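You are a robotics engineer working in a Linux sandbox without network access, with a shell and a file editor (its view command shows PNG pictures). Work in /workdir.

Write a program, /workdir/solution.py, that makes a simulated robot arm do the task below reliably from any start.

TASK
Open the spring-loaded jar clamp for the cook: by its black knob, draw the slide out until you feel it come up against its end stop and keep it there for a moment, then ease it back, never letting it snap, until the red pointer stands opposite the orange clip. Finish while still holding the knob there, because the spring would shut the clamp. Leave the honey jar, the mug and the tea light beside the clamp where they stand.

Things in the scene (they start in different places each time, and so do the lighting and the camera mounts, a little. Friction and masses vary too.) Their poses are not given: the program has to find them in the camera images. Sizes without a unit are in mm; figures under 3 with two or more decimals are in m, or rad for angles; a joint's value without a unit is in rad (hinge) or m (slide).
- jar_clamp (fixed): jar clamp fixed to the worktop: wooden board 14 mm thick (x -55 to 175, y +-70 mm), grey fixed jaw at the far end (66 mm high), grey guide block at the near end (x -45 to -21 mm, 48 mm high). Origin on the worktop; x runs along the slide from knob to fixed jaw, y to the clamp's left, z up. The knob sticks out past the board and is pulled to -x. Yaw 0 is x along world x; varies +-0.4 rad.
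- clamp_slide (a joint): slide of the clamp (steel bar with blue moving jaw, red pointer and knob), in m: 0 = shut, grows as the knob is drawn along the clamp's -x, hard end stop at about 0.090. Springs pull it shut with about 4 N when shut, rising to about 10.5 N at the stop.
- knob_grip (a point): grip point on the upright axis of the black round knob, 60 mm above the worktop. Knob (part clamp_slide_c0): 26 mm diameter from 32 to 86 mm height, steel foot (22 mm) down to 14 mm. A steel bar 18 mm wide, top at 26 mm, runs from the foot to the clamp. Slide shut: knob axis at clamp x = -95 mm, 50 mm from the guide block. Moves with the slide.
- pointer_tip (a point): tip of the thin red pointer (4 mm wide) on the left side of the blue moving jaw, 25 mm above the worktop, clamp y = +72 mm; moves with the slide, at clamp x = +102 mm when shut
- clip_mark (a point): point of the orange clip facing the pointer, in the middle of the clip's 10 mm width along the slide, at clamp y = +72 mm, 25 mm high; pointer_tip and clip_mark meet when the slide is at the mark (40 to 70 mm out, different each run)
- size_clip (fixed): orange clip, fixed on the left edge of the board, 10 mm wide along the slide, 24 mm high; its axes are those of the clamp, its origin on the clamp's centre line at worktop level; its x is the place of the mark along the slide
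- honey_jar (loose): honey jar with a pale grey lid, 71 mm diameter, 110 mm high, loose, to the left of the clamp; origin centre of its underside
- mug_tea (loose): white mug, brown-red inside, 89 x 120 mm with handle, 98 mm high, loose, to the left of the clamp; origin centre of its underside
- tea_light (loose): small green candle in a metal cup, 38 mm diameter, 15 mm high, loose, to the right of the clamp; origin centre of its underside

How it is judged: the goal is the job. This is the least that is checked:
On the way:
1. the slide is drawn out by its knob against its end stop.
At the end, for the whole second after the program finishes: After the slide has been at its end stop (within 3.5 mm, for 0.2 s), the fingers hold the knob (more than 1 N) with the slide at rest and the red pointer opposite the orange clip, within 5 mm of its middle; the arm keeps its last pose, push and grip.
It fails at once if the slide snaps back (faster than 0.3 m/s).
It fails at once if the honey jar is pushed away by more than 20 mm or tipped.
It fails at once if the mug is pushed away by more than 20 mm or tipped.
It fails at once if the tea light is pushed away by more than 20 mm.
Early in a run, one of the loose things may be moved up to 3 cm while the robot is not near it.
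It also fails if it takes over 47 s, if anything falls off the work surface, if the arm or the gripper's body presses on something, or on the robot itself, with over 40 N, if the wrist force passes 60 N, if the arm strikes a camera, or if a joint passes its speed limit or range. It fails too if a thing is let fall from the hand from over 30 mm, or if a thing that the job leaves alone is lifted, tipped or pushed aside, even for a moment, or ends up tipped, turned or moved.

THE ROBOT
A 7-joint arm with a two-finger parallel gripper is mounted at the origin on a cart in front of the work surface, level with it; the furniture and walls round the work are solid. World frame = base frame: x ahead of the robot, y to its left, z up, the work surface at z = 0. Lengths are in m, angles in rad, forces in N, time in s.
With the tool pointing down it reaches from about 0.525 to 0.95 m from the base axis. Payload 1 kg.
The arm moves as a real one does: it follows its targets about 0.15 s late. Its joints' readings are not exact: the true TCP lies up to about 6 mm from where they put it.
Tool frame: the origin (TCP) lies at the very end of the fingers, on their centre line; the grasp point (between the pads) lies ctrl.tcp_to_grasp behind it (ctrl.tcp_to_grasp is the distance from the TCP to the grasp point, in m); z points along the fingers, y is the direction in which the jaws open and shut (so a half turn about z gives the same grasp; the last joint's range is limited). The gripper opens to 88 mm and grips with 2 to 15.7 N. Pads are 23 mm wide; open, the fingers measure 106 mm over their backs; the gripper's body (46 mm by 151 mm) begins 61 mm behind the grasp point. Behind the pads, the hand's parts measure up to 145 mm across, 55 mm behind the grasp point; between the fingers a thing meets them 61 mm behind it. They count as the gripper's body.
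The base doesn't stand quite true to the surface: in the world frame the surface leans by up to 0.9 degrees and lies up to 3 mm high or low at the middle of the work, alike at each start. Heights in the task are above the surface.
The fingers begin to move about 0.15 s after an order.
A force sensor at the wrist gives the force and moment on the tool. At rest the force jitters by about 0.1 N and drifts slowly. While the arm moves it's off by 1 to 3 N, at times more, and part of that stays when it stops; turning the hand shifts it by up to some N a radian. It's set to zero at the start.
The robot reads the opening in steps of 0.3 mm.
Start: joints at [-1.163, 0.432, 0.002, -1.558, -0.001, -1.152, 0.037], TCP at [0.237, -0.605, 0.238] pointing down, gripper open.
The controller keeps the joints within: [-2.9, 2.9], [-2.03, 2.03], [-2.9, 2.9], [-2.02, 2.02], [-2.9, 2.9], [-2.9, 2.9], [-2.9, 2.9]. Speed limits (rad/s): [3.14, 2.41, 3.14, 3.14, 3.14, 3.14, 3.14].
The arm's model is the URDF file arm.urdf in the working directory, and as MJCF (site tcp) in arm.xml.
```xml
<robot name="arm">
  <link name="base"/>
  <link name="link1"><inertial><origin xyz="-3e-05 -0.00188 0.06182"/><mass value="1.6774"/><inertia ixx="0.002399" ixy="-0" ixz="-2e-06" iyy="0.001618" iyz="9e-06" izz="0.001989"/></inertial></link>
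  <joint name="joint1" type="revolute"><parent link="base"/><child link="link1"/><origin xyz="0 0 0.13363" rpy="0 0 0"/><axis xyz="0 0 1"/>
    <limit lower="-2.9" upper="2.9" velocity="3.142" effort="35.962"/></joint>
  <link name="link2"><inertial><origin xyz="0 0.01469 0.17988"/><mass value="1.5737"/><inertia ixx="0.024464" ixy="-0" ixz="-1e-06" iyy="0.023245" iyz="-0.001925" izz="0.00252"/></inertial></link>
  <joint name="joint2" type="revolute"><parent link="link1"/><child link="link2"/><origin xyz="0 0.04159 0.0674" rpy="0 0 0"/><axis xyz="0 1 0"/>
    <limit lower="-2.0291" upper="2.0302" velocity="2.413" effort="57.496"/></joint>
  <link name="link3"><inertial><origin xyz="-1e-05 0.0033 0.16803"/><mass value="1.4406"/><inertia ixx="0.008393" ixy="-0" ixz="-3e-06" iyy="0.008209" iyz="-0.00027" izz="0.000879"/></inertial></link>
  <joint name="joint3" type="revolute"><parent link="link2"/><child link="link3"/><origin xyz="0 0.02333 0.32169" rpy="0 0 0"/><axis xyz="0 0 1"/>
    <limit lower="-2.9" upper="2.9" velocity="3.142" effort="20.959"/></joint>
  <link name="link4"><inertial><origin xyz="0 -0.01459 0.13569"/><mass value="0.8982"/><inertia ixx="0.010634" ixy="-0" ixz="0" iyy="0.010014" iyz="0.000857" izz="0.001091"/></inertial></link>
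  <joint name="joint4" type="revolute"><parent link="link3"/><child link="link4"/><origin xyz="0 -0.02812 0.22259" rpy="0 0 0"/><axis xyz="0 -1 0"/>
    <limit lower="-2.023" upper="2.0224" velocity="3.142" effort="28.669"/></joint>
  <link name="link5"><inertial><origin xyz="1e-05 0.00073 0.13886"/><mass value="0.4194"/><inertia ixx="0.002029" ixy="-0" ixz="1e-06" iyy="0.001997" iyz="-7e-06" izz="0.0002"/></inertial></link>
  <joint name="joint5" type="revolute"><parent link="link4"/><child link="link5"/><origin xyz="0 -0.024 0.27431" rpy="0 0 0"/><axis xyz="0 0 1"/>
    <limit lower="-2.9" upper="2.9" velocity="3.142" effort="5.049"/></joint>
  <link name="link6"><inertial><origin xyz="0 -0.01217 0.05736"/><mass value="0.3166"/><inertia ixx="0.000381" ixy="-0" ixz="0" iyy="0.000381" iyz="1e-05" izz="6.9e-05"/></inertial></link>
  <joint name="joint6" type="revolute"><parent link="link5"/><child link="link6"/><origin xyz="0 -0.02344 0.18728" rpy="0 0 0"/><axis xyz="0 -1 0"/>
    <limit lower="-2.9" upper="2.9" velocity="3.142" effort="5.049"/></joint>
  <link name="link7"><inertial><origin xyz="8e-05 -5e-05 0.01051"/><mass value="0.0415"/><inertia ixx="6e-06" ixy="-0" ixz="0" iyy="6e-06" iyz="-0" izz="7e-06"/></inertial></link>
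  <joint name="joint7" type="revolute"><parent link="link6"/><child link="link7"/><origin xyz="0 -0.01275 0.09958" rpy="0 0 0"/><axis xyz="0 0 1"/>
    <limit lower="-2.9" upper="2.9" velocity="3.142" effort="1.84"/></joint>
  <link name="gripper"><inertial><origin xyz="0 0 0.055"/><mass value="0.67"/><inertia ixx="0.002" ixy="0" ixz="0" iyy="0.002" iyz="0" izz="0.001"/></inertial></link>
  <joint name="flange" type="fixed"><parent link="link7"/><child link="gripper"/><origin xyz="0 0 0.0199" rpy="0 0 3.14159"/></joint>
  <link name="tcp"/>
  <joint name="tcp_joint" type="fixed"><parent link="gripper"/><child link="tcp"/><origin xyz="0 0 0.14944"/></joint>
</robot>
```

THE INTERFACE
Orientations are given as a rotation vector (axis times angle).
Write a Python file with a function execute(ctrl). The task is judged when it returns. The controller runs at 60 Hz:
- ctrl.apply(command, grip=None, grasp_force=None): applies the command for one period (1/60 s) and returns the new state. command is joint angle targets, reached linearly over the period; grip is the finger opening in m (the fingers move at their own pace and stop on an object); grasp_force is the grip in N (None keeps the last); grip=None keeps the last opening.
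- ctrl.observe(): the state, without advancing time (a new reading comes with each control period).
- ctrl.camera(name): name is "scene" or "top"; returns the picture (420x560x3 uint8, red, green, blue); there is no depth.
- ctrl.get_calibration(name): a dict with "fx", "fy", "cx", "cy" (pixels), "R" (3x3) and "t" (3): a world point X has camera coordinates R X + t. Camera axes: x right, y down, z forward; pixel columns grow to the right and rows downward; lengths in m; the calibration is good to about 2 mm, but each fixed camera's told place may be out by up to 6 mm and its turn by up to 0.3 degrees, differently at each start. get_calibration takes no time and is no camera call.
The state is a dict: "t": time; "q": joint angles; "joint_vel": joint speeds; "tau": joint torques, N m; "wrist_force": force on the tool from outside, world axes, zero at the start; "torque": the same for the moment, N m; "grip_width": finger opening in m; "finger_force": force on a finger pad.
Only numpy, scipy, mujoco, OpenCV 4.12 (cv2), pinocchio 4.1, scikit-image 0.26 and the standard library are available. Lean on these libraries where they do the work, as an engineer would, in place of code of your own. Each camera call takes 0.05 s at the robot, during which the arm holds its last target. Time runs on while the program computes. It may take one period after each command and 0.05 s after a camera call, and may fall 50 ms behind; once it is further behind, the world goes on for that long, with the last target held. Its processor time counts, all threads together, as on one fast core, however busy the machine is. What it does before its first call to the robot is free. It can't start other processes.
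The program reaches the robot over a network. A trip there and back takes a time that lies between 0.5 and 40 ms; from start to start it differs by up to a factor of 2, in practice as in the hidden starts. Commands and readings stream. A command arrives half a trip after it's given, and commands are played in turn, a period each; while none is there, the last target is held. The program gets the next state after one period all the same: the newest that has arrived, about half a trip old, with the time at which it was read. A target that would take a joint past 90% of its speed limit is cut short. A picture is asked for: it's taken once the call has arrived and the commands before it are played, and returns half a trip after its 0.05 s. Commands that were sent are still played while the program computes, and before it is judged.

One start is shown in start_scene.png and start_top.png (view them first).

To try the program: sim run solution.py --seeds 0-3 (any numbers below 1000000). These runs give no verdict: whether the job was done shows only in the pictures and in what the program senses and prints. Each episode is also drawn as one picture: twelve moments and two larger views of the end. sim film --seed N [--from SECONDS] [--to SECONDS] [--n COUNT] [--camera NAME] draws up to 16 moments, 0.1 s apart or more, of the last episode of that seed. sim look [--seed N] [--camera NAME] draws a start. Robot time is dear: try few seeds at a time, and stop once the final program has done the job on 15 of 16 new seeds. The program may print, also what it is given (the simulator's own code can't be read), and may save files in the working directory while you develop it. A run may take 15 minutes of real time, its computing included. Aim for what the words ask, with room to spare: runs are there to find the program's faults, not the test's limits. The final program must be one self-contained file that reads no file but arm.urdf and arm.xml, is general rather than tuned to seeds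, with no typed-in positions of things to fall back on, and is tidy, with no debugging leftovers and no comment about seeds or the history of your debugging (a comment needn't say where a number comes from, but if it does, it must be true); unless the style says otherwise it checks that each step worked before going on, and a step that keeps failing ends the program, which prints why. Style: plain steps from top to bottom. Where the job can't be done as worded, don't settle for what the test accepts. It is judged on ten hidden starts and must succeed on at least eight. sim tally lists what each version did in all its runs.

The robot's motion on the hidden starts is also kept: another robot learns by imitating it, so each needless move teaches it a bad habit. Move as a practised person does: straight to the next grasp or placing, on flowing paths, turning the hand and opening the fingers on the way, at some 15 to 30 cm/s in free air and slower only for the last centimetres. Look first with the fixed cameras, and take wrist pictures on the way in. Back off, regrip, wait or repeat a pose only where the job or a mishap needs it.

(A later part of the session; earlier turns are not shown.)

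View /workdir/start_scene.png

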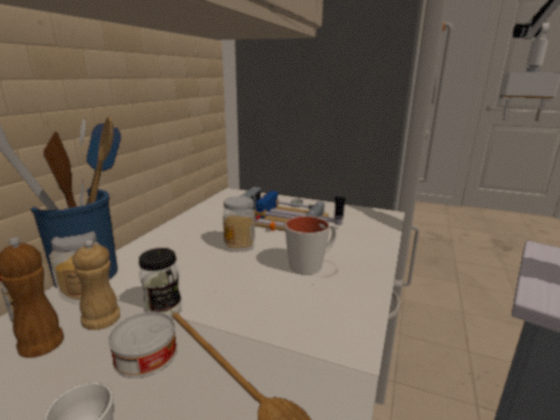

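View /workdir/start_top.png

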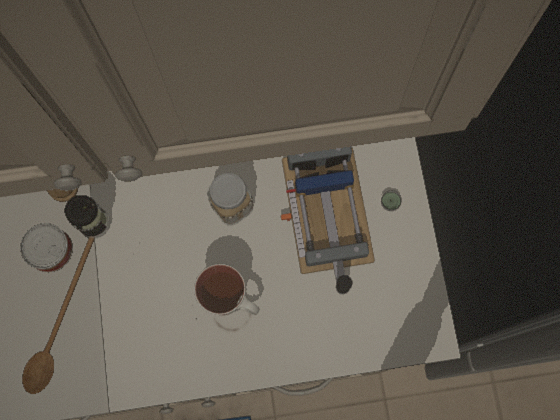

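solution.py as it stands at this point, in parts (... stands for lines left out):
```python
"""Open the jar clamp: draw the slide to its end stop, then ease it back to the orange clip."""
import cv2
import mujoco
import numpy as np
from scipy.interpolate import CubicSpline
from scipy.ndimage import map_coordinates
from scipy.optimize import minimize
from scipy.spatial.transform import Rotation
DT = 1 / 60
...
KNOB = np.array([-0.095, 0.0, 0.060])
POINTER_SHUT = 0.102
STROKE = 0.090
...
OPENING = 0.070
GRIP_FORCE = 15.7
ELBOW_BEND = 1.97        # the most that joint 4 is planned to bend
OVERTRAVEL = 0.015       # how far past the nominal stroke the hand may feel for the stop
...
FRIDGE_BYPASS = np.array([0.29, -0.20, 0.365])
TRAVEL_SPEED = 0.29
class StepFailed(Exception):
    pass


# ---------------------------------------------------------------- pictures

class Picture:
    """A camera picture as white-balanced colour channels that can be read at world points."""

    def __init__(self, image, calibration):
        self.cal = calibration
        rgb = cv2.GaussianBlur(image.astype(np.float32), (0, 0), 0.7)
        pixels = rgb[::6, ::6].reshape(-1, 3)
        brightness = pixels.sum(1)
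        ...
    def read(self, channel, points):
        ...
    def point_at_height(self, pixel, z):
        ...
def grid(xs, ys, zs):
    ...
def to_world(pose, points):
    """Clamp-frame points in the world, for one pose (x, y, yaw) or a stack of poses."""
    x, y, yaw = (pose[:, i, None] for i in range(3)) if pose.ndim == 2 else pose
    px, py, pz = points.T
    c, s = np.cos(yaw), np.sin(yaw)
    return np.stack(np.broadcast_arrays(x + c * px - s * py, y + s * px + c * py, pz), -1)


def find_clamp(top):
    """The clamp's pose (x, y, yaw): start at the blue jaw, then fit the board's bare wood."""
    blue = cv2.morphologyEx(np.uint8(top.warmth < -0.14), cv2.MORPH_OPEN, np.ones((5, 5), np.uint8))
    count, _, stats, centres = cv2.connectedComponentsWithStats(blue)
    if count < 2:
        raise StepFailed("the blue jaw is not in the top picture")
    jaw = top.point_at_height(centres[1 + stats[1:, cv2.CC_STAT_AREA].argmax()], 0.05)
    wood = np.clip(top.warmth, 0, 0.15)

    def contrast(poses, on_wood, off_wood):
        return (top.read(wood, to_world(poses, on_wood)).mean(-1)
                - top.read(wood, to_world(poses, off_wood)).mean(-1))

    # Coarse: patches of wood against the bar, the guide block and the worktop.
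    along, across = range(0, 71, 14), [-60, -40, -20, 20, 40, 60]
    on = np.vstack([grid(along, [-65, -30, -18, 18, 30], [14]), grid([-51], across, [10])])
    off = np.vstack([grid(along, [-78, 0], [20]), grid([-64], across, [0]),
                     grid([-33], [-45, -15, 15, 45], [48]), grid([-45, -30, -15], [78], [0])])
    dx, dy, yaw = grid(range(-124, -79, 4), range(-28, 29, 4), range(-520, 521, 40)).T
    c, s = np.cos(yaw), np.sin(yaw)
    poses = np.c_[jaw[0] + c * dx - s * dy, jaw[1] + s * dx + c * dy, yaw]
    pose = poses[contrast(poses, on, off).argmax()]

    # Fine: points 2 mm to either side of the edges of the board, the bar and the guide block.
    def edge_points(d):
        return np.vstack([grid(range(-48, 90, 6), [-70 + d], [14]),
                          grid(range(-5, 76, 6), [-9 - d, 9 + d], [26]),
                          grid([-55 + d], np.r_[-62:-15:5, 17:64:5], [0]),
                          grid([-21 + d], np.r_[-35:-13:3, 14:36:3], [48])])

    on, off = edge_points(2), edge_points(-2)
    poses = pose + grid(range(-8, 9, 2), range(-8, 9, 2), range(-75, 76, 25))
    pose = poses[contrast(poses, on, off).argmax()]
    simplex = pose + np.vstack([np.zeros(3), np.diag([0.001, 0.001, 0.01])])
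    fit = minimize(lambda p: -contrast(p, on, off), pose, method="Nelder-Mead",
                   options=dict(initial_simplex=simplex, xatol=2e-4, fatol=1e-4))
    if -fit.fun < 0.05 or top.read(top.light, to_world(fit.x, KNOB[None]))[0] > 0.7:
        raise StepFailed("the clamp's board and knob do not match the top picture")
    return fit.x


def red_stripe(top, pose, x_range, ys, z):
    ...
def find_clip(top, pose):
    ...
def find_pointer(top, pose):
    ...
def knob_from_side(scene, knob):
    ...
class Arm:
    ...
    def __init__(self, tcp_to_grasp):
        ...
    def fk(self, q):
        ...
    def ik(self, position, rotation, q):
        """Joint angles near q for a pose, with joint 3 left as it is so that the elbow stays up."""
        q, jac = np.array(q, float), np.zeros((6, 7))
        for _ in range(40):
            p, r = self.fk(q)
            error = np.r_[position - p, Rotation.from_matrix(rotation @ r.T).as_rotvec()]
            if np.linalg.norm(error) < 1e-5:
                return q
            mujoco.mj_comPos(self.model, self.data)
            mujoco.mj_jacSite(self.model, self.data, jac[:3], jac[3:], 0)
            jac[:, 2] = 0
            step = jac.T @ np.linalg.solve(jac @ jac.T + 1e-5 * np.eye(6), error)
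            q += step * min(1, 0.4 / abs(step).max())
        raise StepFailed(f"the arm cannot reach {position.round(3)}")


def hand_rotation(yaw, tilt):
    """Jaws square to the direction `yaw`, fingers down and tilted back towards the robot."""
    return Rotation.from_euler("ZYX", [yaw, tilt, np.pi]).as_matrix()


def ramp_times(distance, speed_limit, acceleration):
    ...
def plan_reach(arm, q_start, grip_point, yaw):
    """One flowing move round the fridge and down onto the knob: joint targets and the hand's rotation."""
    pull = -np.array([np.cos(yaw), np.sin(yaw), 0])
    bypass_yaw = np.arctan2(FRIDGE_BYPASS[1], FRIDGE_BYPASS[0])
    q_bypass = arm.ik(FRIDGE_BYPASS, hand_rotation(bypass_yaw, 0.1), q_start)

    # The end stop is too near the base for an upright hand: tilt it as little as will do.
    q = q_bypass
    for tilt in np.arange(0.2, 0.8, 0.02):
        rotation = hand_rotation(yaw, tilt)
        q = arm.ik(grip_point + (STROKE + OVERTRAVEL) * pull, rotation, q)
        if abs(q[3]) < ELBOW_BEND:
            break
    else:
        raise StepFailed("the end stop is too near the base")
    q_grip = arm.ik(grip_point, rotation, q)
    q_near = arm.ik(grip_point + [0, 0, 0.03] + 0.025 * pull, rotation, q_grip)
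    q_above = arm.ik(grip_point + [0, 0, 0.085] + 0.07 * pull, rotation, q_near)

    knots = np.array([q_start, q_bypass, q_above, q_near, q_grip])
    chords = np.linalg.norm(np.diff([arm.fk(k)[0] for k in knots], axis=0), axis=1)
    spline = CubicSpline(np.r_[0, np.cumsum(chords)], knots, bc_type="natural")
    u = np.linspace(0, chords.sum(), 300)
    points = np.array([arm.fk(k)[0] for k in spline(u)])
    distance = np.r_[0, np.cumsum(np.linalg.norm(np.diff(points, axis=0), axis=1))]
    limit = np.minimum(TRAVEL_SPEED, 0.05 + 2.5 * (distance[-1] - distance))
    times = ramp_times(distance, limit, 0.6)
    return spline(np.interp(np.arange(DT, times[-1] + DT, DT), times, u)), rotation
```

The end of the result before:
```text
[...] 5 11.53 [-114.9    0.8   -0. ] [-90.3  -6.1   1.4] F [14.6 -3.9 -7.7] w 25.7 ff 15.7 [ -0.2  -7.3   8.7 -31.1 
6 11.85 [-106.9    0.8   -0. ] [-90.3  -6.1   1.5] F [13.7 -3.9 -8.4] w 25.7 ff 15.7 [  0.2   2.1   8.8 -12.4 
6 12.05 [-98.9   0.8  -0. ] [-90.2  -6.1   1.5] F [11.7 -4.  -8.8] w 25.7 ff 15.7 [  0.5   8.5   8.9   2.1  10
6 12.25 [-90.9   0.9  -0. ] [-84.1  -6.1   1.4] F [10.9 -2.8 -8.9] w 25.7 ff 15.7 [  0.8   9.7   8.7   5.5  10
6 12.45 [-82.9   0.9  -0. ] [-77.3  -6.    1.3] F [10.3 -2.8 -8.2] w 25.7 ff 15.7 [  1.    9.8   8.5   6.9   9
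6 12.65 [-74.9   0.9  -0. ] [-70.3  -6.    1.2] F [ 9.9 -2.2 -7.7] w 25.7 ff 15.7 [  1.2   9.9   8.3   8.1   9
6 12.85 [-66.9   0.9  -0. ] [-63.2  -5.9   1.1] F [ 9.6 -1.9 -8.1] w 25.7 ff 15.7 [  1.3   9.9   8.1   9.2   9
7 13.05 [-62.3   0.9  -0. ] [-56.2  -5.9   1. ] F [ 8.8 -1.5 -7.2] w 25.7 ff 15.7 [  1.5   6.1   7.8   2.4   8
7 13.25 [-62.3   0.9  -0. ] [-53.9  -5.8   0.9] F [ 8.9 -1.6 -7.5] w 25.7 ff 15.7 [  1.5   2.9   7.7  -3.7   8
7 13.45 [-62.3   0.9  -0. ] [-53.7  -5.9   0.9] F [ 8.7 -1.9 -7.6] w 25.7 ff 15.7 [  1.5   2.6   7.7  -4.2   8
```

```bash
cd /workdir; cat > solution.py <<'E'
"""Open the jar clamp: draw the slide to its end stop, then ease it back to the orange clip."""
import cv2
import mujoco
import numpy as np
from scipy.interpolate import CubicSpline
from scipy.ndimage import map_coordinates
from scipy.optimize import minimize
from scipy.spatial.transform import Rotation

DT = 1 / 60

# The clamp, in its own frame. "Travel" is how far the slide is drawn out.
KNOB = np.array([-0.095, 0.0, 0.057])      # where the pads take the knob
KNOB_DIAMETER = 0.026
POINTER_SHUT = 0.102
STROKE = 0.090
SPRING_SHUT, SPRING_AT_STOP = 4.0, 10.5

# The arm and the hand.
JOINT_STIFFNESS = np.array([250, 1000, 150, 300, 80, 120, 10])     # N m / rad, roughly
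LAG_PERIODS = 10         # how late the readings follow the targets
ELBOW_BEND = 1.97        # the most that joint 4 is bent when choosing the hand's tilt
OPENING = 0.070
GRIP_FORCE = 15.7
FORCE_LIMIT = 30.0

# The fridge stands between the start and the worktop: the hand passes it drawn in and raised.
FRIDGE_BYPASS = np.array([0.29, -0.20, 0.365])

# Speeds (m/s), and the acceleration along the slide (m/s^2).
REACH_SPEED, PULL_SPEED, FEEL_SPEED, EASE_SPEED = 0.29, 0.10, 0.02, 0.05
SLIDE_ACCELERATION = 0.3


class StepFailed(Exception):
    pass


# ---------------------------------------------------------------- pictures

class Picture:
    """A camera picture as white-balanced colour channels that can be read at world points."""

    def __init__(self, ctrl, name):
        rgb = cv2.GaussianBlur(ctrl.camera(name).astype(np.float32), (0, 0), 0.7)
        pixels = rgb[::6, ::6].reshape(-1, 3)
        brightness = pixels.sum(1)
        white = np.median(pixels[brightness >= np.percentile(brightness, 75)], axis=0)
        r, g, b = cv2.split(rgb / white)
        total = r + g + b + 0.15
        self.warmth, self.redness, self.light = (r - b) / total, (r - g) / total, total / 3
        self.cal = ctrl.get_calibration(name)
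        self.eye = -self.cal["R"].T @ self.cal["t"]

    def read(self, channel, points):
        cal = self.cal
        x, y, z = np.moveaxis(points @ cal["R"].T + cal["t"], -1, 0)
        rows, cols = cal["fy"] * y / z + cal["cy"], cal["fx"] * x / z + cal["cx"]
        return map_coordinates(channel, [rows, cols], order=1, mode="nearest")

    def point_at_height(self, pixel, z):
        cal = self.cal
        ray = cal["R"].T @ [(pixel[0] - cal["cx"]) / cal["fx"], (pixel[1] - cal["cy"]) / cal["fy"], 1]
        return self.eye + ray * (z - self.eye[2]) / ray[2]


def grid(xs, ys, zs):
    """All combinations of values given in thousandths (mm, mrad), as rows in m or rad."""
    return np.stack(np.meshgrid(xs, ys, zs, indexing="ij"), -1).reshape(-1, 3) / 1000


def to_world(pose, points):
    """Clamp-frame points in the world, for one pose (x, y, yaw) or a stack of poses."""
    x, y, yaw = pose.T[..., None] if pose.ndim == 2 else pose
    px, py, pz = points.T
    c, s = np.cos(yaw), np.sin(yaw)
    return np.stack(np.broadcast_arrays(x + c * px - s * py, y + s * px + c * py, pz), -1)


def find_clamp(top):
    """The clamp's pose (x, y, yaw), or None: start at the blue jaw, then fit the board's bare wood."""
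    blue = cv2.morphologyEx(np.uint8(top.warmth < -0.14), cv2.MORPH_OPEN, np.ones((5, 5), np.uint8))
    count, _, stats, centres = cv2.connectedComponentsWithStats(blue)
    if count < 2:
        return None
    jaw = top.point_at_height(centres[1 + stats[1:, cv2.CC_STAT_AREA].argmax()], 0.05)
    wood = np.clip(top.warmth, 0, 0.15)

    def contrast(poses, on_wood, off_wood):
        return (top.read(wood, to_world(poses, on_wood)).mean(-1)
                - top.read(wood, to_world(poses, off_wood)).mean(-1))

    # Coarse: patches of wood against the bar, the guide block and the worktop.
    along, across = range(0, 71, 14), [-60, -40, -20, 20, 40, 60]
    on = np.vstack([grid(along, [-65, -30, -18, 18, 30], [14]), grid([-51], across, [10])])
    off = np.vstack([grid(along, [-78, 0], [20]), grid([-64], across, [0]),
                     grid([-33], [-45, -15, 15, 45], [48]), grid([-45, -30, -15], [78], [0])])
    dx, dy, yaw = grid(range(-124, -79, 4), range(-20, 41, 4), range(-520, 521, 40)).T
    c, s = np.cos(yaw), np.sin(yaw)
    poses = np.c_[jaw[0] + c * dx - s * dy, jaw[1] + s * dx + c * dy, yaw]
    pose = poses[contrast(poses, on, off).argmax()]

    # Fine: points 2 mm to either side of the edges of the board, the bar and the guide block.
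    def edge_points(d):
        return np.vstack([grid(range(-48, 90, 6), [-70 + d], [14]),
                          grid(range(-5, 76, 6), [-9 - d, 9 + d], [26]),
                          grid([-55 + d], np.r_[-62:-15:5, 17:64:5], [0]),
                          grid([-21 + d], np.r_[-35:-13:3, 14:36:3], [48])])

    on, off = edge_points(2), edge_points(-2)
    poses = pose + grid(range(-8, 9, 2), range(-8, 9, 2), range(-75, 76, 25))
    pose = poses[contrast(poses, on, off).argmax()]
    simplex = pose + np.vstack([np.zeros(3), np.diag([0.001, 0.001, 0.01])])
    fit = minimize(lambda p: -contrast(p, on, off), pose, method="Nelder-Mead",
                   options=dict(initial_simplex=simplex, xatol=2e-4, fatol=1e-4))
    knob_is_dark = top.read(top.light, to_world(fit.x, KNOB[None]))[0] < 0.7
    return fit.x if -fit.fun > 0.05 and knob_is_dark else None


def travel_at_stripe(top, pose, ys, z):
    """The travel that matches the reddest stripe across a strip beside the slide, or None."""
    xs = np.arange(0, 112, 0.5)
    profile = top.read(top.redness, to_world(pose, grid(xs, ys, [z]))).reshape(len(xs), -1).mean(1)
    profile -= np.median(profile)
    peak = profile.argmax()
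    if profile[peak] < 0.09:
        return None
    weight = np.clip(profile - 0.4 * profile[peak], 0, None) * (abs(xs - xs[peak]) < 11)
    return POINTER_SHUT - weight @ xs / weight.sum() / 1000


def read_clip(top, pose):
    return travel_at_stripe(top, pose, range(79, 88, 2), 23)


def read_pointer(top, pose):
    return travel_at_stripe(top, pose, range(60, 67, 2), 25)


def knob_from_side(scene, knob):
    """Where the scene camera puts the knob, square to its line of sight; `knob` if it is not seen."""
    sight = knob - scene.eye
    side = np.array([-sight[1], sight[0], 0]) / np.hypot(*sight[:2])
    offsets = np.linspace(-0.035, 0.035, 141)
    heights = np.linspace(-0.015, 0.015, 11)
    points = knob + offsets[:, None, None] * side + heights[:, None] * [0, 0, 1]
    profile = np.log(scene.read(scene.light, points)).mean(1)
    outline = np.r_[np.ones(8), -np.ones(8), np.zeros(37), -np.ones(8), np.ones(8)] / 16
    score = np.correlate(profile, outline, "valid")
    if score.max() < 0.15:
        return knob
    return knob + side * offsets[len(outline) // 2 + score.argmax()]


# ---------------------------------------------------------------- the arm

class Arm:
    """Kinematics of the grasp point, and commands that watch the wrist force."""

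    def __init__(self, ctrl):
        self.ctrl = ctrl
        self.model = mujoco.MjModel.from_xml_path("arm.xml")
        self.model.site_pos[0, 2] -= ctrl.tcp_to_grasp
        self.data = mujoco.MjData(self.model)

    def fk(self, q):
        self.data.qpos[:] = q
        mujoco.mj_kinematics(self.model, self.data)
        return self.data.site_xpos[0].copy(), self.data.site_xmat[0].reshape(3, 3).copy()

    def jacobian(self, q):
        self.fk(q)
        mujoco.mj_comPos(self.model, self.data)
        jac = np.zeros((6, 7))
        mujoco.mj_jacSite(self.model, self.data, jac[:3], jac[3:], 0)
        return jac

    def ik(self, position, rotation, q):
        """Joint angles near q for a pose, with joint 3 left as it is so that the elbow stays up."""
        q = np.array(q, float)
        for _ in range(40):
            p, r = self.fk(q)
            error = np.r_[position - p, Rotation.from_matrix(rotation @ r.T).as_rotvec()]
            if np.linalg.norm(error) < 1e-5:
                return q
            jac = self.jacobian(q)
            jac[:, 2] = 0
            step = jac.T @ np.linalg.solve(jac @ jac.T + 1e-5 * np.eye(6), error)
            q += step * min(1, 0.4 / abs(step).max())
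        raise StepFailed(f"the arm cannot reach {position.round(3)}")

    def position(self):
        return self.fk(self.ctrl.observe()["q"])[0]

    def send(self, q, grip=None):
        state = self.ctrl.apply(q, grip=grip, grasp_force=GRIP_FORCE)
        if np.linalg.norm(state["wrist_force"]) > FORCE_LIMIT:
            raise StepFailed("the hand has run into something")
        return state


def hand_rotation(yaw, tilt):
    """Jaws square to the direction `yaw`, fingers down and tilted back towards the robot."""
    return Rotation.from_euler("ZYX", [yaw, tilt, np.pi]).as_matrix()


def ramp_times(distance, speed_limit, acceleration):
    """Times at the stations `distance` of a move from rest to rest, with a speed limit per station."""
    v2, ds = np.square(speed_limit), np.diff(distance)
    v2[[0, -1]] = 0
    for i in range(len(ds)):
        v2[i + 1] = min(v2[i + 1], v2[i] + 2 * acceleration * ds[i])
    for i in reversed(range(len(ds))):
        v2[i] = min(v2[i], v2[i + 1] + 2 * acceleration * ds[i])
    v = np.sqrt(v2)
    return np.r_[0, np.cumsum(2 * ds / (v[1:] + v[:-1]))]


def plan_reach(arm, q_start, knob, yaw):
    """Joint targets for one flowing move round the fridge and down onto the knob."""
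    pull = -np.array([np.cos(yaw), np.sin(yaw), 0])
    bypass_yaw = np.arctan2(FRIDGE_BYPASS[1], FRIDGE_BYPASS[0])
    q = q_bypass = arm.ik(FRIDGE_BYPASS, hand_rotation(bypass_yaw, 0.1), q_start)

    # The end stop is too near the base for an upright hand: tilt it as little as will do.
    for tilt in np.arange(0.1, 0.9, 0.02):
        rotation = hand_rotation(yaw, tilt)
        q = arm.ik(knob + (STROKE + 0.01) * pull, rotation, q)
        if abs(q[3]) < ELBOW_BEND:
            break
    else:
        raise StepFailed("the end stop is too near the base")
    q_grip = arm.ik(knob, rotation, q)
    q_near = arm.ik(knob + [0, 0, 0.030] + 0.025 * pull, rotation, q_grip)
    q_above = arm.ik(knob + [0, 0, 0.085] + 0.070 * pull, rotation, q_near)

    knots = np.array([q_start, q_bypass, q_above, q_near, q_grip])
    chords = np.linalg.norm(np.diff([arm.fk(k)[0] for k in knots], axis=0), axis=1)
    spline = CubicSpline(np.r_[0, np.cumsum(chords)], knots, bc_type="natural")
    u = np.linspace(0, chords.sum(), 300)
    points = np.array([arm.fk(k)[0] for k in spline(u)])
    distance = np.r_[0, np.cumsum(np.linalg.norm(np.diff(points, axis=0), axis=1))]
    limit = np.minimum(REACH_SPEED, 0.05 + 2.5 * (distance[-1] - distance))
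    times = ramp_times(distance, limit, 0.6)
    return spline(np.interp(np.arange(DT, times[-1] + DT, DT), times, u))


def holds_knob(state):
    return abs(state["grip_width"] - KNOB_DIAMETER) < 0.003 and state["finger_force"] > GRIP_FORCE / 2


class Slide:
    """Moves the gripped knob along the slide and follows its travel from the joints' readings."""

    def __init__(self, arm, q_grip, pull):
        self.arm, self.q, self.pull = arm, q_grip, pull
        self.aimed_at, self.rotation = arm.fk(q_grip)
        self.origin = arm.position()       # the closing fingers have centred the hand on the knob
        self.targets = [0.0] * LAG_PERIODS
        self.speed = 0.0
        self.load_share = 0.0

    def travel(self):
        return (self.arm.position() - self.origin) @ self.pull

    def agree_with(self, travel):
        """Take `travel` as the truth, leaving the arm's targets where they are."""
        shift = travel - self.travel()
        self.origin = self.origin - shift * self.pull
        self.targets = [target + shift for target in self.targets]

    def step(self, speed):
        """One period towards `speed` (positive is out). Returns the spring's pull at the wrist."""
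        change = SLIDE_ACCELERATION * DT
        self.speed += np.clip(speed - self.speed, -change, change)
        target = self.targets[-1] + self.speed * DT
        self.targets = self.targets[1:] + [target]

        # The joints give under the spring: lead them by as much, taking the load up gradually.
        self.load_share = min(1, self.load_share + DT / 0.25)
        start = self.aimed_at + self.load_share * (self.origin - self.aimed_at)
        self.q = self.arm.ik(start + target * self.pull, self.rotation, self.q)
        force = self.load_share * np.interp(target, [0, STROKE], [SPRING_SHUT, SPRING_AT_STOP])
        give = self.arm.jacobian(self.q)[:3].T @ (force * self.pull) / JOINT_STIFFNESS
        state = self.arm.send(self.q + give)
        if not holds_knob(state):
            raise StepFailed("the knob has slipped in the fingers")
        return -state["wrist_force"] @ self.pull

    def hold(self, seconds):
        for _ in range(round(seconds / DT)):
            self.step(0)


# ---------------------------------------------------------------- the steps

def look(ctrl):
    """The clamp's pose, the knob's place and the travel at the clip."""
    for _ in range(3):
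        top = Picture(ctrl, "top")
        pose = find_clamp(top)
        mark = None if pose is None else read_clip(top, pose)
        if mark is not None and 0.035 < mark < 0.075:
            knob = to_world(pose, KNOB)
            return pose, (knob + knob_from_side(Picture(ctrl, "scene"), knob)) / 2, mark
    raise StepFailed("the clamp and its clip were not found in the top picture")


def grip_knob(arm, q, pull):
    """Close on the knob; after a miss, try a pad's half width along the slide either way."""
    position, rotation = arm.fk(q)
    for shift in (0, -0.012, 0.012):
        if shift:
            for _ in range(25):
                arm.send(q, OPENING)
            for q in np.linspace(q, arm.ik(position + shift * pull, rotation, q), 20):
                arm.send(q)
        firm_periods = 0
        for _ in range(70):
            firm_periods = firm_periods + 1 if holds_knob(arm.send(q, 0.0)) else 0
            if firm_periods == 5:
                return q
    raise StepFailed("the fingers did not close on the knob")


def draw_to_stop(slide):
    """Pull until the slide stands still while the pull on it grows."""
    travels, forces = [], []
    while slide.targets[-1] < STROKE + 0.03:
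        to_go = STROKE - 0.005 - slide.targets[-1]
        forces.append(slide.step(np.clip(4 * to_go, FEEL_SPEED, PULL_SPEED)))
        travels.append(slide.travel())
        if travels[-1] > STROKE - 0.01:
            stands_still = travels[-1] - travels[-12] < 0.0006
            if stands_still and np.mean(forces[-4:]) > np.mean(forces[-30:-18]) + 1.5:
                return
    raise StepFailed(f"no end stop was felt, with the hand {travels[-1] * 1000:.0f} mm out")


def ease_to(slide, goal):
    """Move the slide gently to `goal`, allowing for the motion that is still on its way."""
    direction = np.sign(goal - slide.travel())
    for _ in range(round(4 / DT)):
        to_go = direction * (goal - slide.travel() - (slide.targets[-1] - slide.targets[0]))
        if to_go < 0.0002:
            slide.hold(0.3)
            return
        slide.step(direction * np.clip(4 * to_go, 0.01, EASE_SPEED))
    raise StepFailed("the slide does not follow the hand")


def check_travel(ctrl, slide, pose):
    """Correct the slide's travel by the red pointer. False if the wrist hides it from the camera."""
    seen = read_pointer(Picture(ctrl, "top"), pose)
    if seen is None or abs(seen - slide.travel()) > 0.015:
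        return False
    slide.agree_with(seen)
    return True


def open_clamp(ctrl):
    arm = Arm(ctrl)

    # 1. Find the clamp, its knob and the clip.
    pose, knob, mark = look(ctrl)
    pull = -np.array([np.cos(pose[2]), np.sin(pose[2]), 0])

    # 2. Reach for the knob and grip it across the slide.
    for q in plan_reach(arm, ctrl.observe()["q"], knob, pose[2]):
        arm.send(q, OPENING)
    slide = Slide(arm, grip_knob(arm, q, pull), pull)

    # 3. Draw the slide against its end stop and keep it there for a moment.
    draw_to_stop(slide)
    slide.hold(0.4)
    if not check_travel(ctrl, slide, pose):
        slide.agree_with(STROKE)
    if abs(slide.travel() - STROKE) > 0.005:
        raise StepFailed(f"the slide stopped {slide.travel() * 1000:.0f} mm out, which is not its end stop")

    # 4. Ease it back until the pointer stands opposite the clip, and stay there.
    for _ in range(3):
        ease_to(slide, mark)
        source = "top camera" if check_travel(ctrl, slide, pose) else "joints; the pointer is hidden"
        error = slide.travel() - mark
        if abs(error) < 0.002:
            print(f"Holding the pointer {abs(error) * 1000:.1f} mm from the clip's middle (by the {source}).")
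            return
    raise StepFailed(f"the pointer stays {abs(error) * 1000:.1f} mm from the clip's middle")


def execute(ctrl):
    try:
        open_clamp(ctrl)
    except StepFailed as reason:
        print(f"Stopped: {reason}.")
E
cat > log_tail.py <<'E'

import pickle,time
_ex=execute
class Spy:
    def __init__(s,c): s.c=c; s.L=[]; s.I=[]; s.tcp_to_grasp=c.tcp_to_grasp; s.observe=c.observe; s.get_calibration=c.get_calibration
    def apply(s,q,**k):
        st=s.c.apply(q,**k); s.L.append((np.array(q),st)); return st
    def camera(s,n):
        im=s.c.camera(n); s.I.append((n,im,s.c.get_calibration(n),s.c.observe())); return im
def execute(ctrl):
    s=Spy(ctrl); _ex(s)
    for i in range(50): s.apply(s.L[-1][0])
    s.camera('top'); s.camera('scene')
    pickle.dump(dict(L=s.L,I=s.I),open('data/r%d.pkl'%time.time_ns(),'wb'))
E
cat > an.py <<'E'
from solution import *
import pickle,glob,sys
np.set_printoptions(precision=1,suppress=True,linewidth=200)
class F:
    tcp_to_grasp=.0115
    def __init__(s,e=None): s.e=e
    def camera(s,n): return s.e[1]
    def get_calibration(s,n): return s.e[2]
a=Arm(F());O=[]
for f in sorted(glob.glob('data/r*.pkl'))[-int(sys.argv[1]):]:
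    d=pickle.load(open(f,'rb'));I=d['I'];L=d['L']
    P=[Picture(F(e),0) for e in I];pose=find_clamp(P[0]);k=to_world(pose,KNOB);C=Rotation.from_euler('z',pose[2]).as_matrix()
    g=next(i for i,(q,s) in enumerate(L) if holds_knob(s))+4;p0,R=a.fk(L[g][1]['q']);f0=L[g-20][1]['wrist_force']
    tr=lambda s:-((a.fk(s['q'])[0]-p0)@C)[0]*1e3
    T=np.array([tr(s) for q,s in L[g:]]);t=np.array([s['t'] for q,s in L[g:]]);Fx=np.array([(s['wrist_force']-f0)@C for q,s in L[g:]])
    m=lambda v:'  - ' if v is None else '%.1f'%(v*1e3)
    print('knob',(k[:2]*1e3).round(),'yaw %.2f tilt %.2f'%(pose[2],np.arccos(-R[2,2])),'side',((knob_from_side(P[1],k)-k)@C*1e3)[:2],'lat %.1f'%((p0-a.fk(L[g-5][0])[0])@C*1e3)[1],'mark',m(read_clip(P[0],pose)),'| seen/fk',[(m(read_pointer(p,pose)),'%.1f'%tr(e[3])) for p,e in zip(P[2:],I[2:]) if e[0]=='top'],'dwell %.2f'%((T>T.max()-1).sum()/60),'vback %.0f'%(-(T[4:]-T[:-4])/(t[4:]-t[:-4])).max(),'F',abs(Fx).max(0),'q4 %.3f'%min(s['q'][3] for q,s in L),'T %.1f'%L[-50][1]['t'])
    if len(sys.argv)>2:
        for q,s in L[g-40::5]: print('%.2f'%s['t'],(a.fk(q)[0]-p0)@C*1e3,(a.fk(s['q'])[0]-p0)@C*1e3,(s['wrist_force']-f0)@C,'%.1f %.1f'%(s['grip_width']*1e3,s['finger_force']))
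    from scipy.ndimage import zoom
    def crop(e,X,h,w):
        c=e[2];x=c['R']@X+c['t'];u,v=c['fx']*x[0]/x[2]+c['cx'],c['fy']*x[1]/x[2]+c['cy']
        return cv2.resize(cv2.getRectSubPix(np.ascontiguousarray(e[1][:,:,::-1]),(w,h),(u,v)),(int(300*w/h),300),interpolation=cv2.INTER_CUBIC)
    O.append(np.hstack([crop(I[-2],to_world(pose,np.array([.02,.03,.025])),110,110),crop(I[-1],a.fk(L[-1][1]['q'])[0],60,40)]))
while len(O)%3:O.append(O[0]*0)
cv2.imwrite('t.png',(np.vstack([np.hstack(O[i:i+3]) for i in range(0,len(O),3)])*1.3).clip(0,255).astype(np.uint8))
E
cat solution.py log_tail.py > exp.py; sim run exp.py --seeds 2-4; python an.py 1 v;python an.py 3
```

View /workdir/t.png

```text
seed 2: ran (11.8 s, 0.09 s of it while the program computed)
  peaks (forces smoothed over 0.04 s; joint_speed as a share of its limit): {'wrist_N': 14.71, 'joint_speed': 0.23}
  printed:
    Holding the pointer 0.1 mm from the clip's middle (by the top camera).
seed 3: ran (11.22 s, 0.07 s of it while the program computed)
  peaks (forces smoothed over 0.04 s; joint_speed as a share of its limit): {'wrist_N': 14.8, 'joint_speed': 0.29}
  printed:
    Holding the pointer 0.0 mm from the clip's middle (by the top camera).
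seed 4: ran (11.92 s, 0.07 s of it while the program computed)
  peaks (forces smoothed over 0.04 s; joint_speed as a share of its limit): {'wrist_N': 15.42, 'joint_speed': 0.24}
  printed:
    Holding the pointer 0.1 mm from the clip's middle (by the top camera).
seed 2 drawn, picture: /workdir/pics/film_9_2.png
seed 3 drawn, picture: /workdir/pics/film_9_3.png
seed 4 drawn, picture: /workdir/pics/film_9_4.png
3 run
knob [572. 169.] yaw -0.34 tilt 0.14 side [4.2 5. ] lat 0.5 mark 54.3 | seen/fk [('91.1', '90.2'), ('54.4', '53.4'), ('54.4', '53.4')] dwell 1.18 vback 57 F [15.8  3.2  6.6] q4 -1.985 T 9.7
4.38 [-4.3 -0.6  5.4] [-15.8   1.5  18.1] [-0.4  0.1  0.1] 70.1 0.0
4.47 [-1.6 -0.5  1.9] [-10.1   1.2  11.4] [-0.7  0.1 -0. ] 70.1 0.0
4.55 [-0.  -0.5  0. ] [-5.4  0.4  6.1] [-0.3  0.6 -0.7] 70.1 0.0
4.63 [ 0.1 -0.5 -0.2] [-2.8  0.2  2.6] [0.4 0.3 0.4] 70.1 0.0
4.72 [ 0.1 -0.5 -0.2] [-1.2  0.   0.8] [0. 0. 0.] 70.1 0.0
4.80 [ 0.1 -0.5 -0.2] [-0.4 -0.2  0.2] [ 0.1 -0.3  0.8] 61.5 0.0
4.88 [ 0.1 -0.5 -0.2] [-0.1 -0.3  0.1] [-0.2  0.   0.7] 45.9 0.0
4.97 [ 0.1 -0.5 -0.2] [ 0.  -0.3  0. ] [-0.3  0.1  0.6] 28.7 0.0
5.05 [ 0.1 -0.5 -0.2] [0. 0. 0.] [ 0.4 -0.  -0.3] 25.7 15.7
5.13 [-4.5  1.2 -0.9] [ 0. -0.  0.] [-0.1  0.6  0. ] 25.7 15.7
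5.22 [-11.6   2.9  -1.6] [ 0.  0. -0.] [0.1 0.4 0. ] 25.7 15.7
5.30 [-21.6   4.9  -2.5] [-0.  0. -0.] [1.2 0.8 1.6] 25.7 15.7
5.38 [-30.5   5.3  -2.8] [-0.1 -0.  -0.1] [4.9 2.6 2.5] 25.7 15.7
5.47 [-40.3   5.8  -3.1] [-6.6 -0.1 -0. ] [5.3 0.5 4.5] 25.7 15.6
5.55 [-50.1   6.1  -3.3] [-16.2  -0.2   0. ] [5.4 0.3 4.8] 25.7 15.6
5.63 [-59.9   6.5  -3.5] [-23.6  -0.3   0.1] [7.  0.9 5. ] 25.7 15.6
5.72 [-69.7   6.8  -3.8] [-32.3  -0.5   0.2] [ 7.4 -0.6  6.6] 25.7 15.6
5.80 [-79.5   7.   -4. ] [-40.6  -0.6   0.2] [ 8.  -0.2  6. ] 25.7 15.6
5.88 [-88.5   7.2  -4.2] [-48.6  -0.7   0.3] [ 7.6 -1.7  4.5] 25.7 15.6
5.97 [-95.    7.3  -4.3] [-56.3  -0.8   0.4] [ 9.  -1.7  3.7] 25.7 15.6
6.05 [-99.3   7.4  -4.4] [-63.1  -0.9   0.4] [ 9.3 -1.1  3.8] 25.7 15.6
6.13 [-102.4    7.4   -4.5] [-68.1  -1.    0.5] [ 9.1 -1.7  3.4] 25.7 15.6
6.22 [-104.6    7.5   -4.5] [-71.4  -1.    0.5] [ 9.8 -1.6  3.9] 25.7 15.6
6.30 [-106.5    7.5   -4.6] [-73.6  -1.    0.5] [ 9.4 -2.4  4.1] 25.7 15.6
6.38 [-108.5    7.5   -4.6] [-75.3  -1.1   0.5] [10.2 -2.7  3.7] 25.7 15.6
6.47 [-110.4    7.5   -4.6] [-76.9  -1.1   0.5] [ 9.8 -2.9  3.2] 25.7 15.6
6.55 [-112.4    7.6   -4.7] [-78.4  -1.1   0.5] [10.4 -2.3  3.7] 25.7 15.6
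6.63 [-114.3    7.6   -4.7] [-80.1  -1.1   0.5] [10.3 -2.6  3.7] 25.7 15.6
6.72 [-116.2    7.6   -4.7] [-81.8  -1.2   0.6] [10.4 -2.4  3.4] 25.7 15.6
6.80 [-117.9    7.5   -4.7] [-83.4  -1.2   0.6] [10.2 -2.1  3.3] 25.7 15.6
6.88 [-119.5    7.4   -4.7] [-85.   -1.2   0.6] [10.8 -2.1  3.5] 25.7 15.6
6.97 [-121.2    7.4   -4.7] [-86.5  -1.2   0.6] [11.3 -2.5  3.5] 25.7 15.6
7.05 [-122.8    7.3   -4.7] [-88.   -1.2   0.6] [10.8 -2.5  3.6] 25.7 15.6
7.13 [-124.5    7.2   -4.6] [-89.5  -1.3   0.6] [11.2 -2.6  3.2] 25.7 15.6
7.22 [-126.1    7.2   -4.6] [-90.2  -1.3   0.6] [12.2 -2.5  2.5] 25.7 15.6
7.30 [-127.8    7.1   -4.6] [-90.2  -1.3   0.6] [13.8 -2.2  1.9] 25.7 15.6
7.38 [-128.9    7.1   -4.6] [-90.2  -1.3   0.7] [14.7 -2.2  0.9] 25.7 15.6
7.47 [-128.9    7.1   -4.6] [-90.2  -1.3   0.7] [15.4 -2.   0.3] 25.7 15.6
7.55 [-128.9    7.1   -4.6] [-90.2  -1.3   0.7] [15.6 -2.1  0.3] 25.7 15.7
7.63 [-128.9    7.1   -4.6] [-90.2  -1.3   0.7] [15.6 -2.1  0.1] 25.7 15.7
7.72 [-128.9    7.1   -4.6] [-90.2  -1.2   0.7] [15.5 -2.   0.2] 25.7 15.7
7.87 [-128.1    7.1   -4.6] [-90.2  -1.2   0.7] [15.7 -2.   0.2] 25.7 15.7
7.95 [-125.2    7.2   -4.6] [-90.2  -1.2   0.7] [15.6 -1.9  0.1] 25.7 15.7
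8.03 [-121.1    7.4   -4.7] [-90.2  -1.3   0.7] [15.6 -1.9  0.2] 25.7 15.7
8.12 [-117.     7.5   -4.7] [-90.2  -1.2   0.7] [14.3 -2.7 -1.6] 25.7 15.7
8.20 [-112.5    7.6   -4.7] [-90.2  -1.3   0.7] [12.9 -2.3 -1.5] 25.7 15.6
8.28 [-107.6    7.5   -4.6] [-90.1  -1.3   0.7] [10.8 -1.2  1.1] 25.7 15.6
8.37 [-102.7    7.5   -4.5] [-89.6  -1.3   0.7] [ 8.9 -1.2  2.2] 25.7 15.6
8.45 [-97.8   7.4  -4.4] [-85.6  -1.2   0.6] [ 8.5 -1.9  1.7] 25.7 15.6
8.53 [-92.9   7.3  -4.3] [-81.6  -1.2   0.6] [ 8.2 -2.5  1. ] 25.7 15.6
8.62 [-88.    7.3  -4.2] [-77.7  -1.1   0.6] [ 8.9 -2.3  1.4] 25.7 15.6
8.70 [-83.1   7.2  -4.1] [-73.4  -1.1   0.5] [ 8.8 -1.7  1.3] 25.7 15.6
8.78 [-78.8   7.1  -4. ] [-69.4  -1.    0.5] [ 8.4 -1.2  1.9] 25.7 15.6
8.87 [-75.7   7.   -3.9] [-65.3  -0.9   0.5] [ 8.  -1.8  1.5] 25.7 15.6
8.95 [-73.5   6.9  -3.9] [-62.   -0.9   0.5] [ 8.3 -1.2  1.5] 25.7 15.6
9.03 [-71.9   6.9  -3.9] [-59.5  -0.8   0.5] [ 7.8 -1.5  1.4] 25.7 15.6
9.12 [-70.8   6.9  -3.8] [-57.7  -0.8   0.4] [ 7.9 -2.   2. ] 25.7 15.6
9.20 [-69.8   6.8  -3.8] [-56.4  -0.8   0.4] [ 7.1 -1.3  1.9] 25.7 15.6
9.28 [-68.8   6.8  -3.8] [-55.4  -0.8   0.4] [ 7.7 -1.5  1.3] 25.7 15.6
9.37 [-68.3   6.8  -3.8] [-54.5  -0.8   0.4] [ 7.3 -1.5  1.7] 25.7 15.6
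9.45 [-68.3   6.8  -3.8] [-53.8  -0.8   0.4] [ 7.3 -1.5  1.7] 25.7 15.6
9.53 [-68.3   6.8  -3.8] [-53.5  -0.8   0.4] [ 7.2 -1.6  1.8] 25.7 15.6
9.62 [-68.3   6.8  -3.8] [-53.4  -0.8   0.4] [ 7.2 -1.7  1.7] 25.7 15.6
9.76 [-68.3   6.8  -3.8] [-53.4  -0.8   0.4] [ 7.3 -1.7  1.6] 25.7 15.6
9.84 [-68.3   6.8  -3.8] [-53.4  -0.7   0.4] [ 7.2 -1.6  1.7] 25.7 15.6
9.93 [-68.3   6.8  -3.8] [-53.4  -0.7   0.4] [ 7.3 -1.6  1.7] 25.7 15.6
10.01 [-68.3   6.8  -3.8] [-53.4  -0.8   0.4] [ 7.3 -1.6  1.7] 25.7 15.6
10.09 [-68.3   6.8  -3.8] [-53.4  -0.8   0.4] [ 7.3 -1.7  1.7] 25.7 15.6
10.18 [-68.3   6.8  -3.8] [-53.4  -0.8   0.4] [ 7.3 -1.7  1.7] 25.7 15.6
10.26 [-68.3   6.8  -3.8] [-53.4  -0.8   0.4] [ 7.2 -1.7  1.6] 25.7 15.6
10.34 [-68.3   6.8  -3.8] [-53.4  -0.8   0.4] [ 7.3 -1.7  1.6] 25.7 15.6
10.43 [-68.3   6.8  -3.8] [-53.4  -0.7   0.4] [ 7.3 -1.6  1.6] 25.7 15.6
10.51 [-68.3   6.8  -3.8] [-53.4  -0.8   0.4] [ 7.2 -1.7  1.7] 25.7 15.6
knob [531.  90.] yaw 0.07 tilt 0.46 side [0. 0.] lat 7.7 mark 68.9 | seen/fk [('90.6', '90.4'), ('68.9', '68.8'), ('68.9', '68.8')] dwell 1.07 vback 54 F [14.9  8.8  5.8] q4 -1.982 T 9.0
knob [550. 141.] yaw -0.33 tilt 0.30 side [-2.  -2.3] lat 0.3 mark 53.5 | seen/fk [('90.6', '90.2'), ('53.3', '53.2'), ('53.3', '53.2')] dwell 1.15 vback 57 F [14.6  3.4  5.2] q4 -1.985 T 9.6
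knob [572. 169.] yaw -0.34 tilt 0.14 side [4.2 5. ] lat 0.5 mark 54.3 | seen/fk [('91.1', '90.2'), ('54.4', '53.4'), ('54.4', '53.4')] dwell 1.18 vback 57 F [15.8  3.2  6.6] q4 -1.985 T 9.7
```

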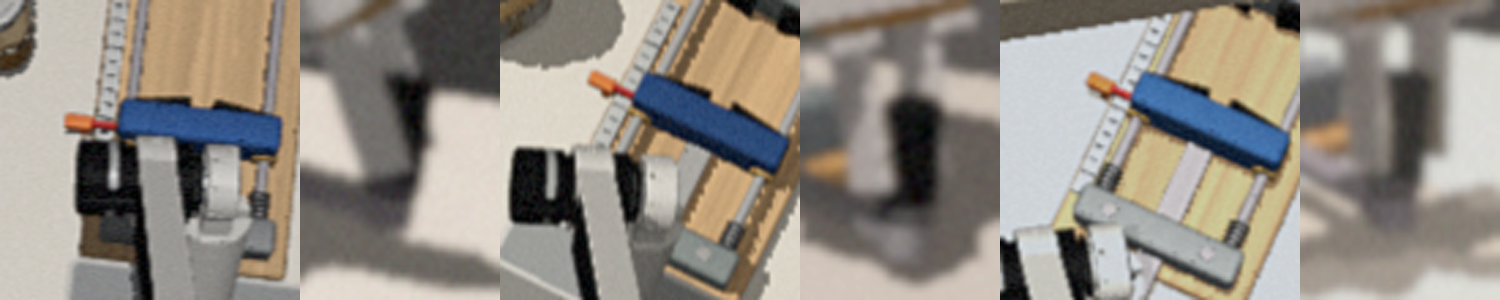

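```bash
cd /workdir; cat > t3.py <<'E'
exec(open('an.py').read().split("a=Arm")[0])
for f in sorted(glob.glob('data/r*.pkl'))[-3:]:
    I=pickle.load(open(f,'rb'))['I'];top,scene=Picture(F(I[0]),0),Picture(F(I[1]),0);knob=to_world(find_clamp(top),KNOB)
    sight = knob - scene.eye
    side = np.array([-sight[1], sight[0], 0]) / np.hypot(*sight[:2])
    offsets = np.linspace(-0.035, 0.035, 141)
    heights = np.linspace(-0.015, 0.015, 11)
    points = knob + offsets[:, None, None] * side + heights[:, None] * [0, 0, 1]
    profile = np.log(scene.read(scene.light, points)).mean(1)
    outline = np.r_[np.ones(8), -np.ones(8), np.zeros(37), -np.ones(8), np.ones(8)] / 16
    score = np.correlate(profile, outline, "valid");print(knob,side*10,profile[::4],score[::4]*10,score.argmax(),sep='\n')
E
python t3.py
```

```text
[0.5 0.1 0.1]
[9.  4.4 0. ]
[ 0.1  0.1  0.1  0.1  0.1  0.1  0.1  0.1  0.1  0.1  0.1  0.  -0.1 -0.3 -0.7 -1.1 -1.7 -2.  -2.1 -2.1 -2.1 -2.1 -1.9 -1.5 -1.  -0.5 -0.2 -0.1 -0.  -0.  -0.1 -0.2 -0.4 -0.6 -0.7 -0.8]
[-4.7 -3.8 -2.1 -0.7 -0.   0.4  1.4  3.2  4.8  5.2  5.   4.9  5.1  5.   3.8  1.5 -0.7 -1.8 -1.9]
36
[0.5 0.1 0.1]
[8.7 5.  0. ]
[ 0.1  0.1  0.1  0.1  0.1  0.1  0.1 -0.  -0.2 -0.6 -1.1 -1.6 -1.9 -1.9 -1.9 -1.9 -2.  -1.9 -1.8 -1.5 -1.2 -0.8 -0.6 -0.5 -0.5 -0.5 -0.5 -0.4 -0.4 -0.4 -0.4 -0.4 -0.4 -0.3 -0.3 -0.3]
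[-0.1  0.2  1.1  2.4  3.8  4.6  5.1  5.6  5.6  4.3  2.   0.6  0.4  0.4  0.1 -0.6 -1.8 -2.9 -3.2]
30
[0.6 0.2 0.1]
[8.6 5.1 0. ]
[ 0.1  0.1  0.1  0.1  0.1  0.1  0.1  0.1  0.   0.  -0.  -0.1 -0.1 -0.3 -0.5 -0.7 -1.  -1.1 -1.2 -1.2 -1.2 -1.2 -1.2 -1.1 -1.1 -1.  -0.8 -0.7 -0.6 -0.5 -0.5 -0.4 -0.4 -0.4 -0.4 -0.4]
[-2.4 -1.7 -0.8 -0.3  0.1  0.3  0.5  0.6  0.9  1.4  2.2  3.   3.4  3.2  2.4  1.3  0.6  0.2 -0. ]
49
```

```bash
cd /workdir; python - <<'E'
s=open('solution.py').read()
s=s.replace("np.log(scene.read(scene.light, points)).mean(1)","scene.read(scene.light, points).mean(1)").replace("if score.max() < 0.15:","if score.max() < 0.08:")
s=s.replace('''    def agree_with(''','''    def travel_ahead(self):
        """The travel once the targets that are still on their way have been followed."""
        return self.travel() + self.targets[-1] - self.targets[0]

    def agree_with(''')
s=s.replace("to_go = STROKE - 0.005 - slide.targets[-1]","to_go = STROKE - slide.travel_ahead()").replace("STROKE + 0.03:","STROKE + 0.04:")
s=s.replace("(goal - slide.travel() - (slide.targets[-1] - slide.targets[0]))","(goal - slide.travel_ahead())")
s=s.replace('"""Move the slide gently to `goal`, allowing for the motion that is still on its way."""','"""Move the slide gently to `goal` and let it come to rest."""')
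s=s.replace("np.mean(forces[-30:-18])","np.mean(forces[-24:-14])")
open('solution.py','w').write(s)
E
sed -i 's/np.log(scene.read(scene.light, points))/scene.read(scene.light, points)/' t3.py; python t3.py
cat solution.py log_tail.py > exp.py; sim run exp.py --seeds 5-10 | grep -v drawn; python an.py 6
```

View /workdir/t.png

```text
[0.5 0.1 0.1]
[9.  4.4 0. ]
[1.1 1.1 1.1 1.1 1.1 1.1 1.1 1.1 1.1 1.1 1.1 1.  0.9 0.7 0.5 0.3 0.2 0.1 0.1 0.1 0.1 0.1 0.2 0.2 0.4 0.6 0.8 0.9 1.  1.  0.9 0.8 0.7 0.6 0.5 0.5]
[-1.5 -0.9 -0.4 -0.1 -0.   0.1  0.2  0.7  1.5  2.5  3.3  3.5  3.   2.   0.7 -0.4 -1.1 -1.3 -1. ]
43
[0.5 0.1 0.1]
[8.7 5.  0. ]
[1.1 1.1 1.1 1.1 1.1 1.1 1.1 1.  0.8 0.6 0.3 0.2 0.2 0.1 0.1 0.1 0.1 0.1 0.2 0.2 0.3 0.4 0.6 0.6 0.6 0.6 0.6 0.6 0.7 0.7 0.7 0.7 0.7 0.7 0.7 0.7]
[-0.   0.1  0.3  0.7  1.5  2.4  3.   3.   2.3  1.2  0.4  0.1  0.1  0.2  0.1 -0.  -0.3 -0.7 -1. ]
26
[0.6 0.2 0.1]
[8.6 5.1 0. ]
[1.1 1.1 1.1 1.1 1.1 1.1 1.1 1.1 1.  1.  1.  0.9 0.9 0.8 0.6 0.5 0.4 0.3 0.3 0.3 0.3 0.3 0.3 0.3 0.3 0.4 0.5 0.5 0.6 0.6 0.6 0.7 0.7 0.7 0.7 0.7]
[-1.2 -0.7 -0.3 -0.   0.1  0.3  0.4  0.4  0.5  0.8  1.3  1.9  2.1  1.7  1.1  0.5  0.2  0.1 -0. ]
47
seed 5: ran (11.21 s, 0.07 s of it while the program computed)
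  peaks (forces smoothed over 0.04 s; joint_speed as a share of its limit): {'wrist_N': 14.97, 'joint_speed': 0.25}
  printed:
    Holding the pointer 0.3 mm from the clip's middle (by the top camera).
seed 6: ran (11.6 s, 0.09 s of it while the program computed)
  peaks (forces smoothed over 0.04 s; joint_speed as a share of its limit): {'wrist_N': 14.73, 'joint_speed': 0.23}
  printed:
    Holding the pointer 0.1 mm from the clip's middle (by the top camera).
seed 7: ran (11.36 s, 0.08 s of it while the program computed)
  peaks (forces smoothed over 0.04 s; joint_speed as a share of its limit): {'wrist_N': 14.97, 'joint_speed': 0.25}
  printed:
    Holding the pointer 0.1 mm from the clip's middle (by the top camera).
seed 8: ran (11.6 s, 0.08 s of it while the program computed)
  peaks (forces smoothed over 0.04 s; joint_speed as a share of its limit): {'wrist_N': 14.69, 'joint_speed': 0.25}
  printed:
    Holding the pointer 0.3 mm from the clip's middle (by the top camera).
seed 9: ran (11.14 s)
  peaks (forces smoothed over 0.04 s; joint_speed as a share of its limit): {'wrist_N': 14.65, 'joint_speed': 0.25}
  printed:
    Holding the pointer 0.3 mm from the clip's middle (by the top camera).
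seed 10: ran (11.27 s, 0.06 s of it while the program computed)
  peaks (forces smoothed over 0.04 s; joint_speed as a share of its limit): {'wrist_N': 14.94, 'joint_speed': 0.24}
  printed:
    Holding the pointer 0.1 mm from the clip's middle (by the top camera).
6 run
knob [567. 191.] yaw -0.17 tilt 0.16 side [5.6 4.9] lat 0.7 mark 71.3 | seen/fk [('91.3', '90.2'), ('71.6', '70.4'), ('71.6', '70.4')] dwell 1.12 vback 50 F [15.3  3.   5.2] q4 -1.989 T 9.0
knob [544. 175.] yaw 0.23 tilt 0.32 side [3.8 1.2] lat 4.8 mark 45.9 | seen/fk [('90.3', '90.3'), ('46.2', '46.3'), ('46.1', '46.3')] dwell 1.07 vback 56 F [15.   5.2  5.3] q4 -1.989 T 9.4
knob [561. 208.] yaw -0.22 tilt 0.16 side [-2.1 -2.2] lat 2.9 mark 62.7 | seen/fk [('90.2', '90.2'), ('62.5', '62.7'), ('62.5', '62.7')] dwell 1.13 vback 51 F [15.8  3.2  5.7] q4 -1.990 T 9.1
knob [554. 122.] yaw -0.09 tilt 0.32 side [4.6 3. ] lat 3.8 mark 41.7 | seen/fk [('89.9', '90.2'), ('41.6', '42.1'), ('41.6', '42.1')] dwell 1.08 vback 56 F [15.   5.6  5. ] q4 -1.983 T 9.4
knob [578. 126.] yaw -0.28 tilt 0.20 side [-0.7 -0.7] lat 0.7 mark 56.7 | seen/fk [('90.7', '90.2'), ('56.5', '56.1'), ('56.6', '56.1')] dwell 1.12 vback 52 F [15.5  3.   4.9] q4 -1.983 T 9.0
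knob [579.  89.] yaw 0.22 tilt 0.30 side [-10.1  -2.9] lat 4.6 mark 51.3 | seen/fk [('90.2', '90.3'), ('51.6', '51.8'), ('51.6', '51.8')] dwell 1.08 vback 56 F [15.1  3.8  6.8] q4 -1.978 T 8.9
```

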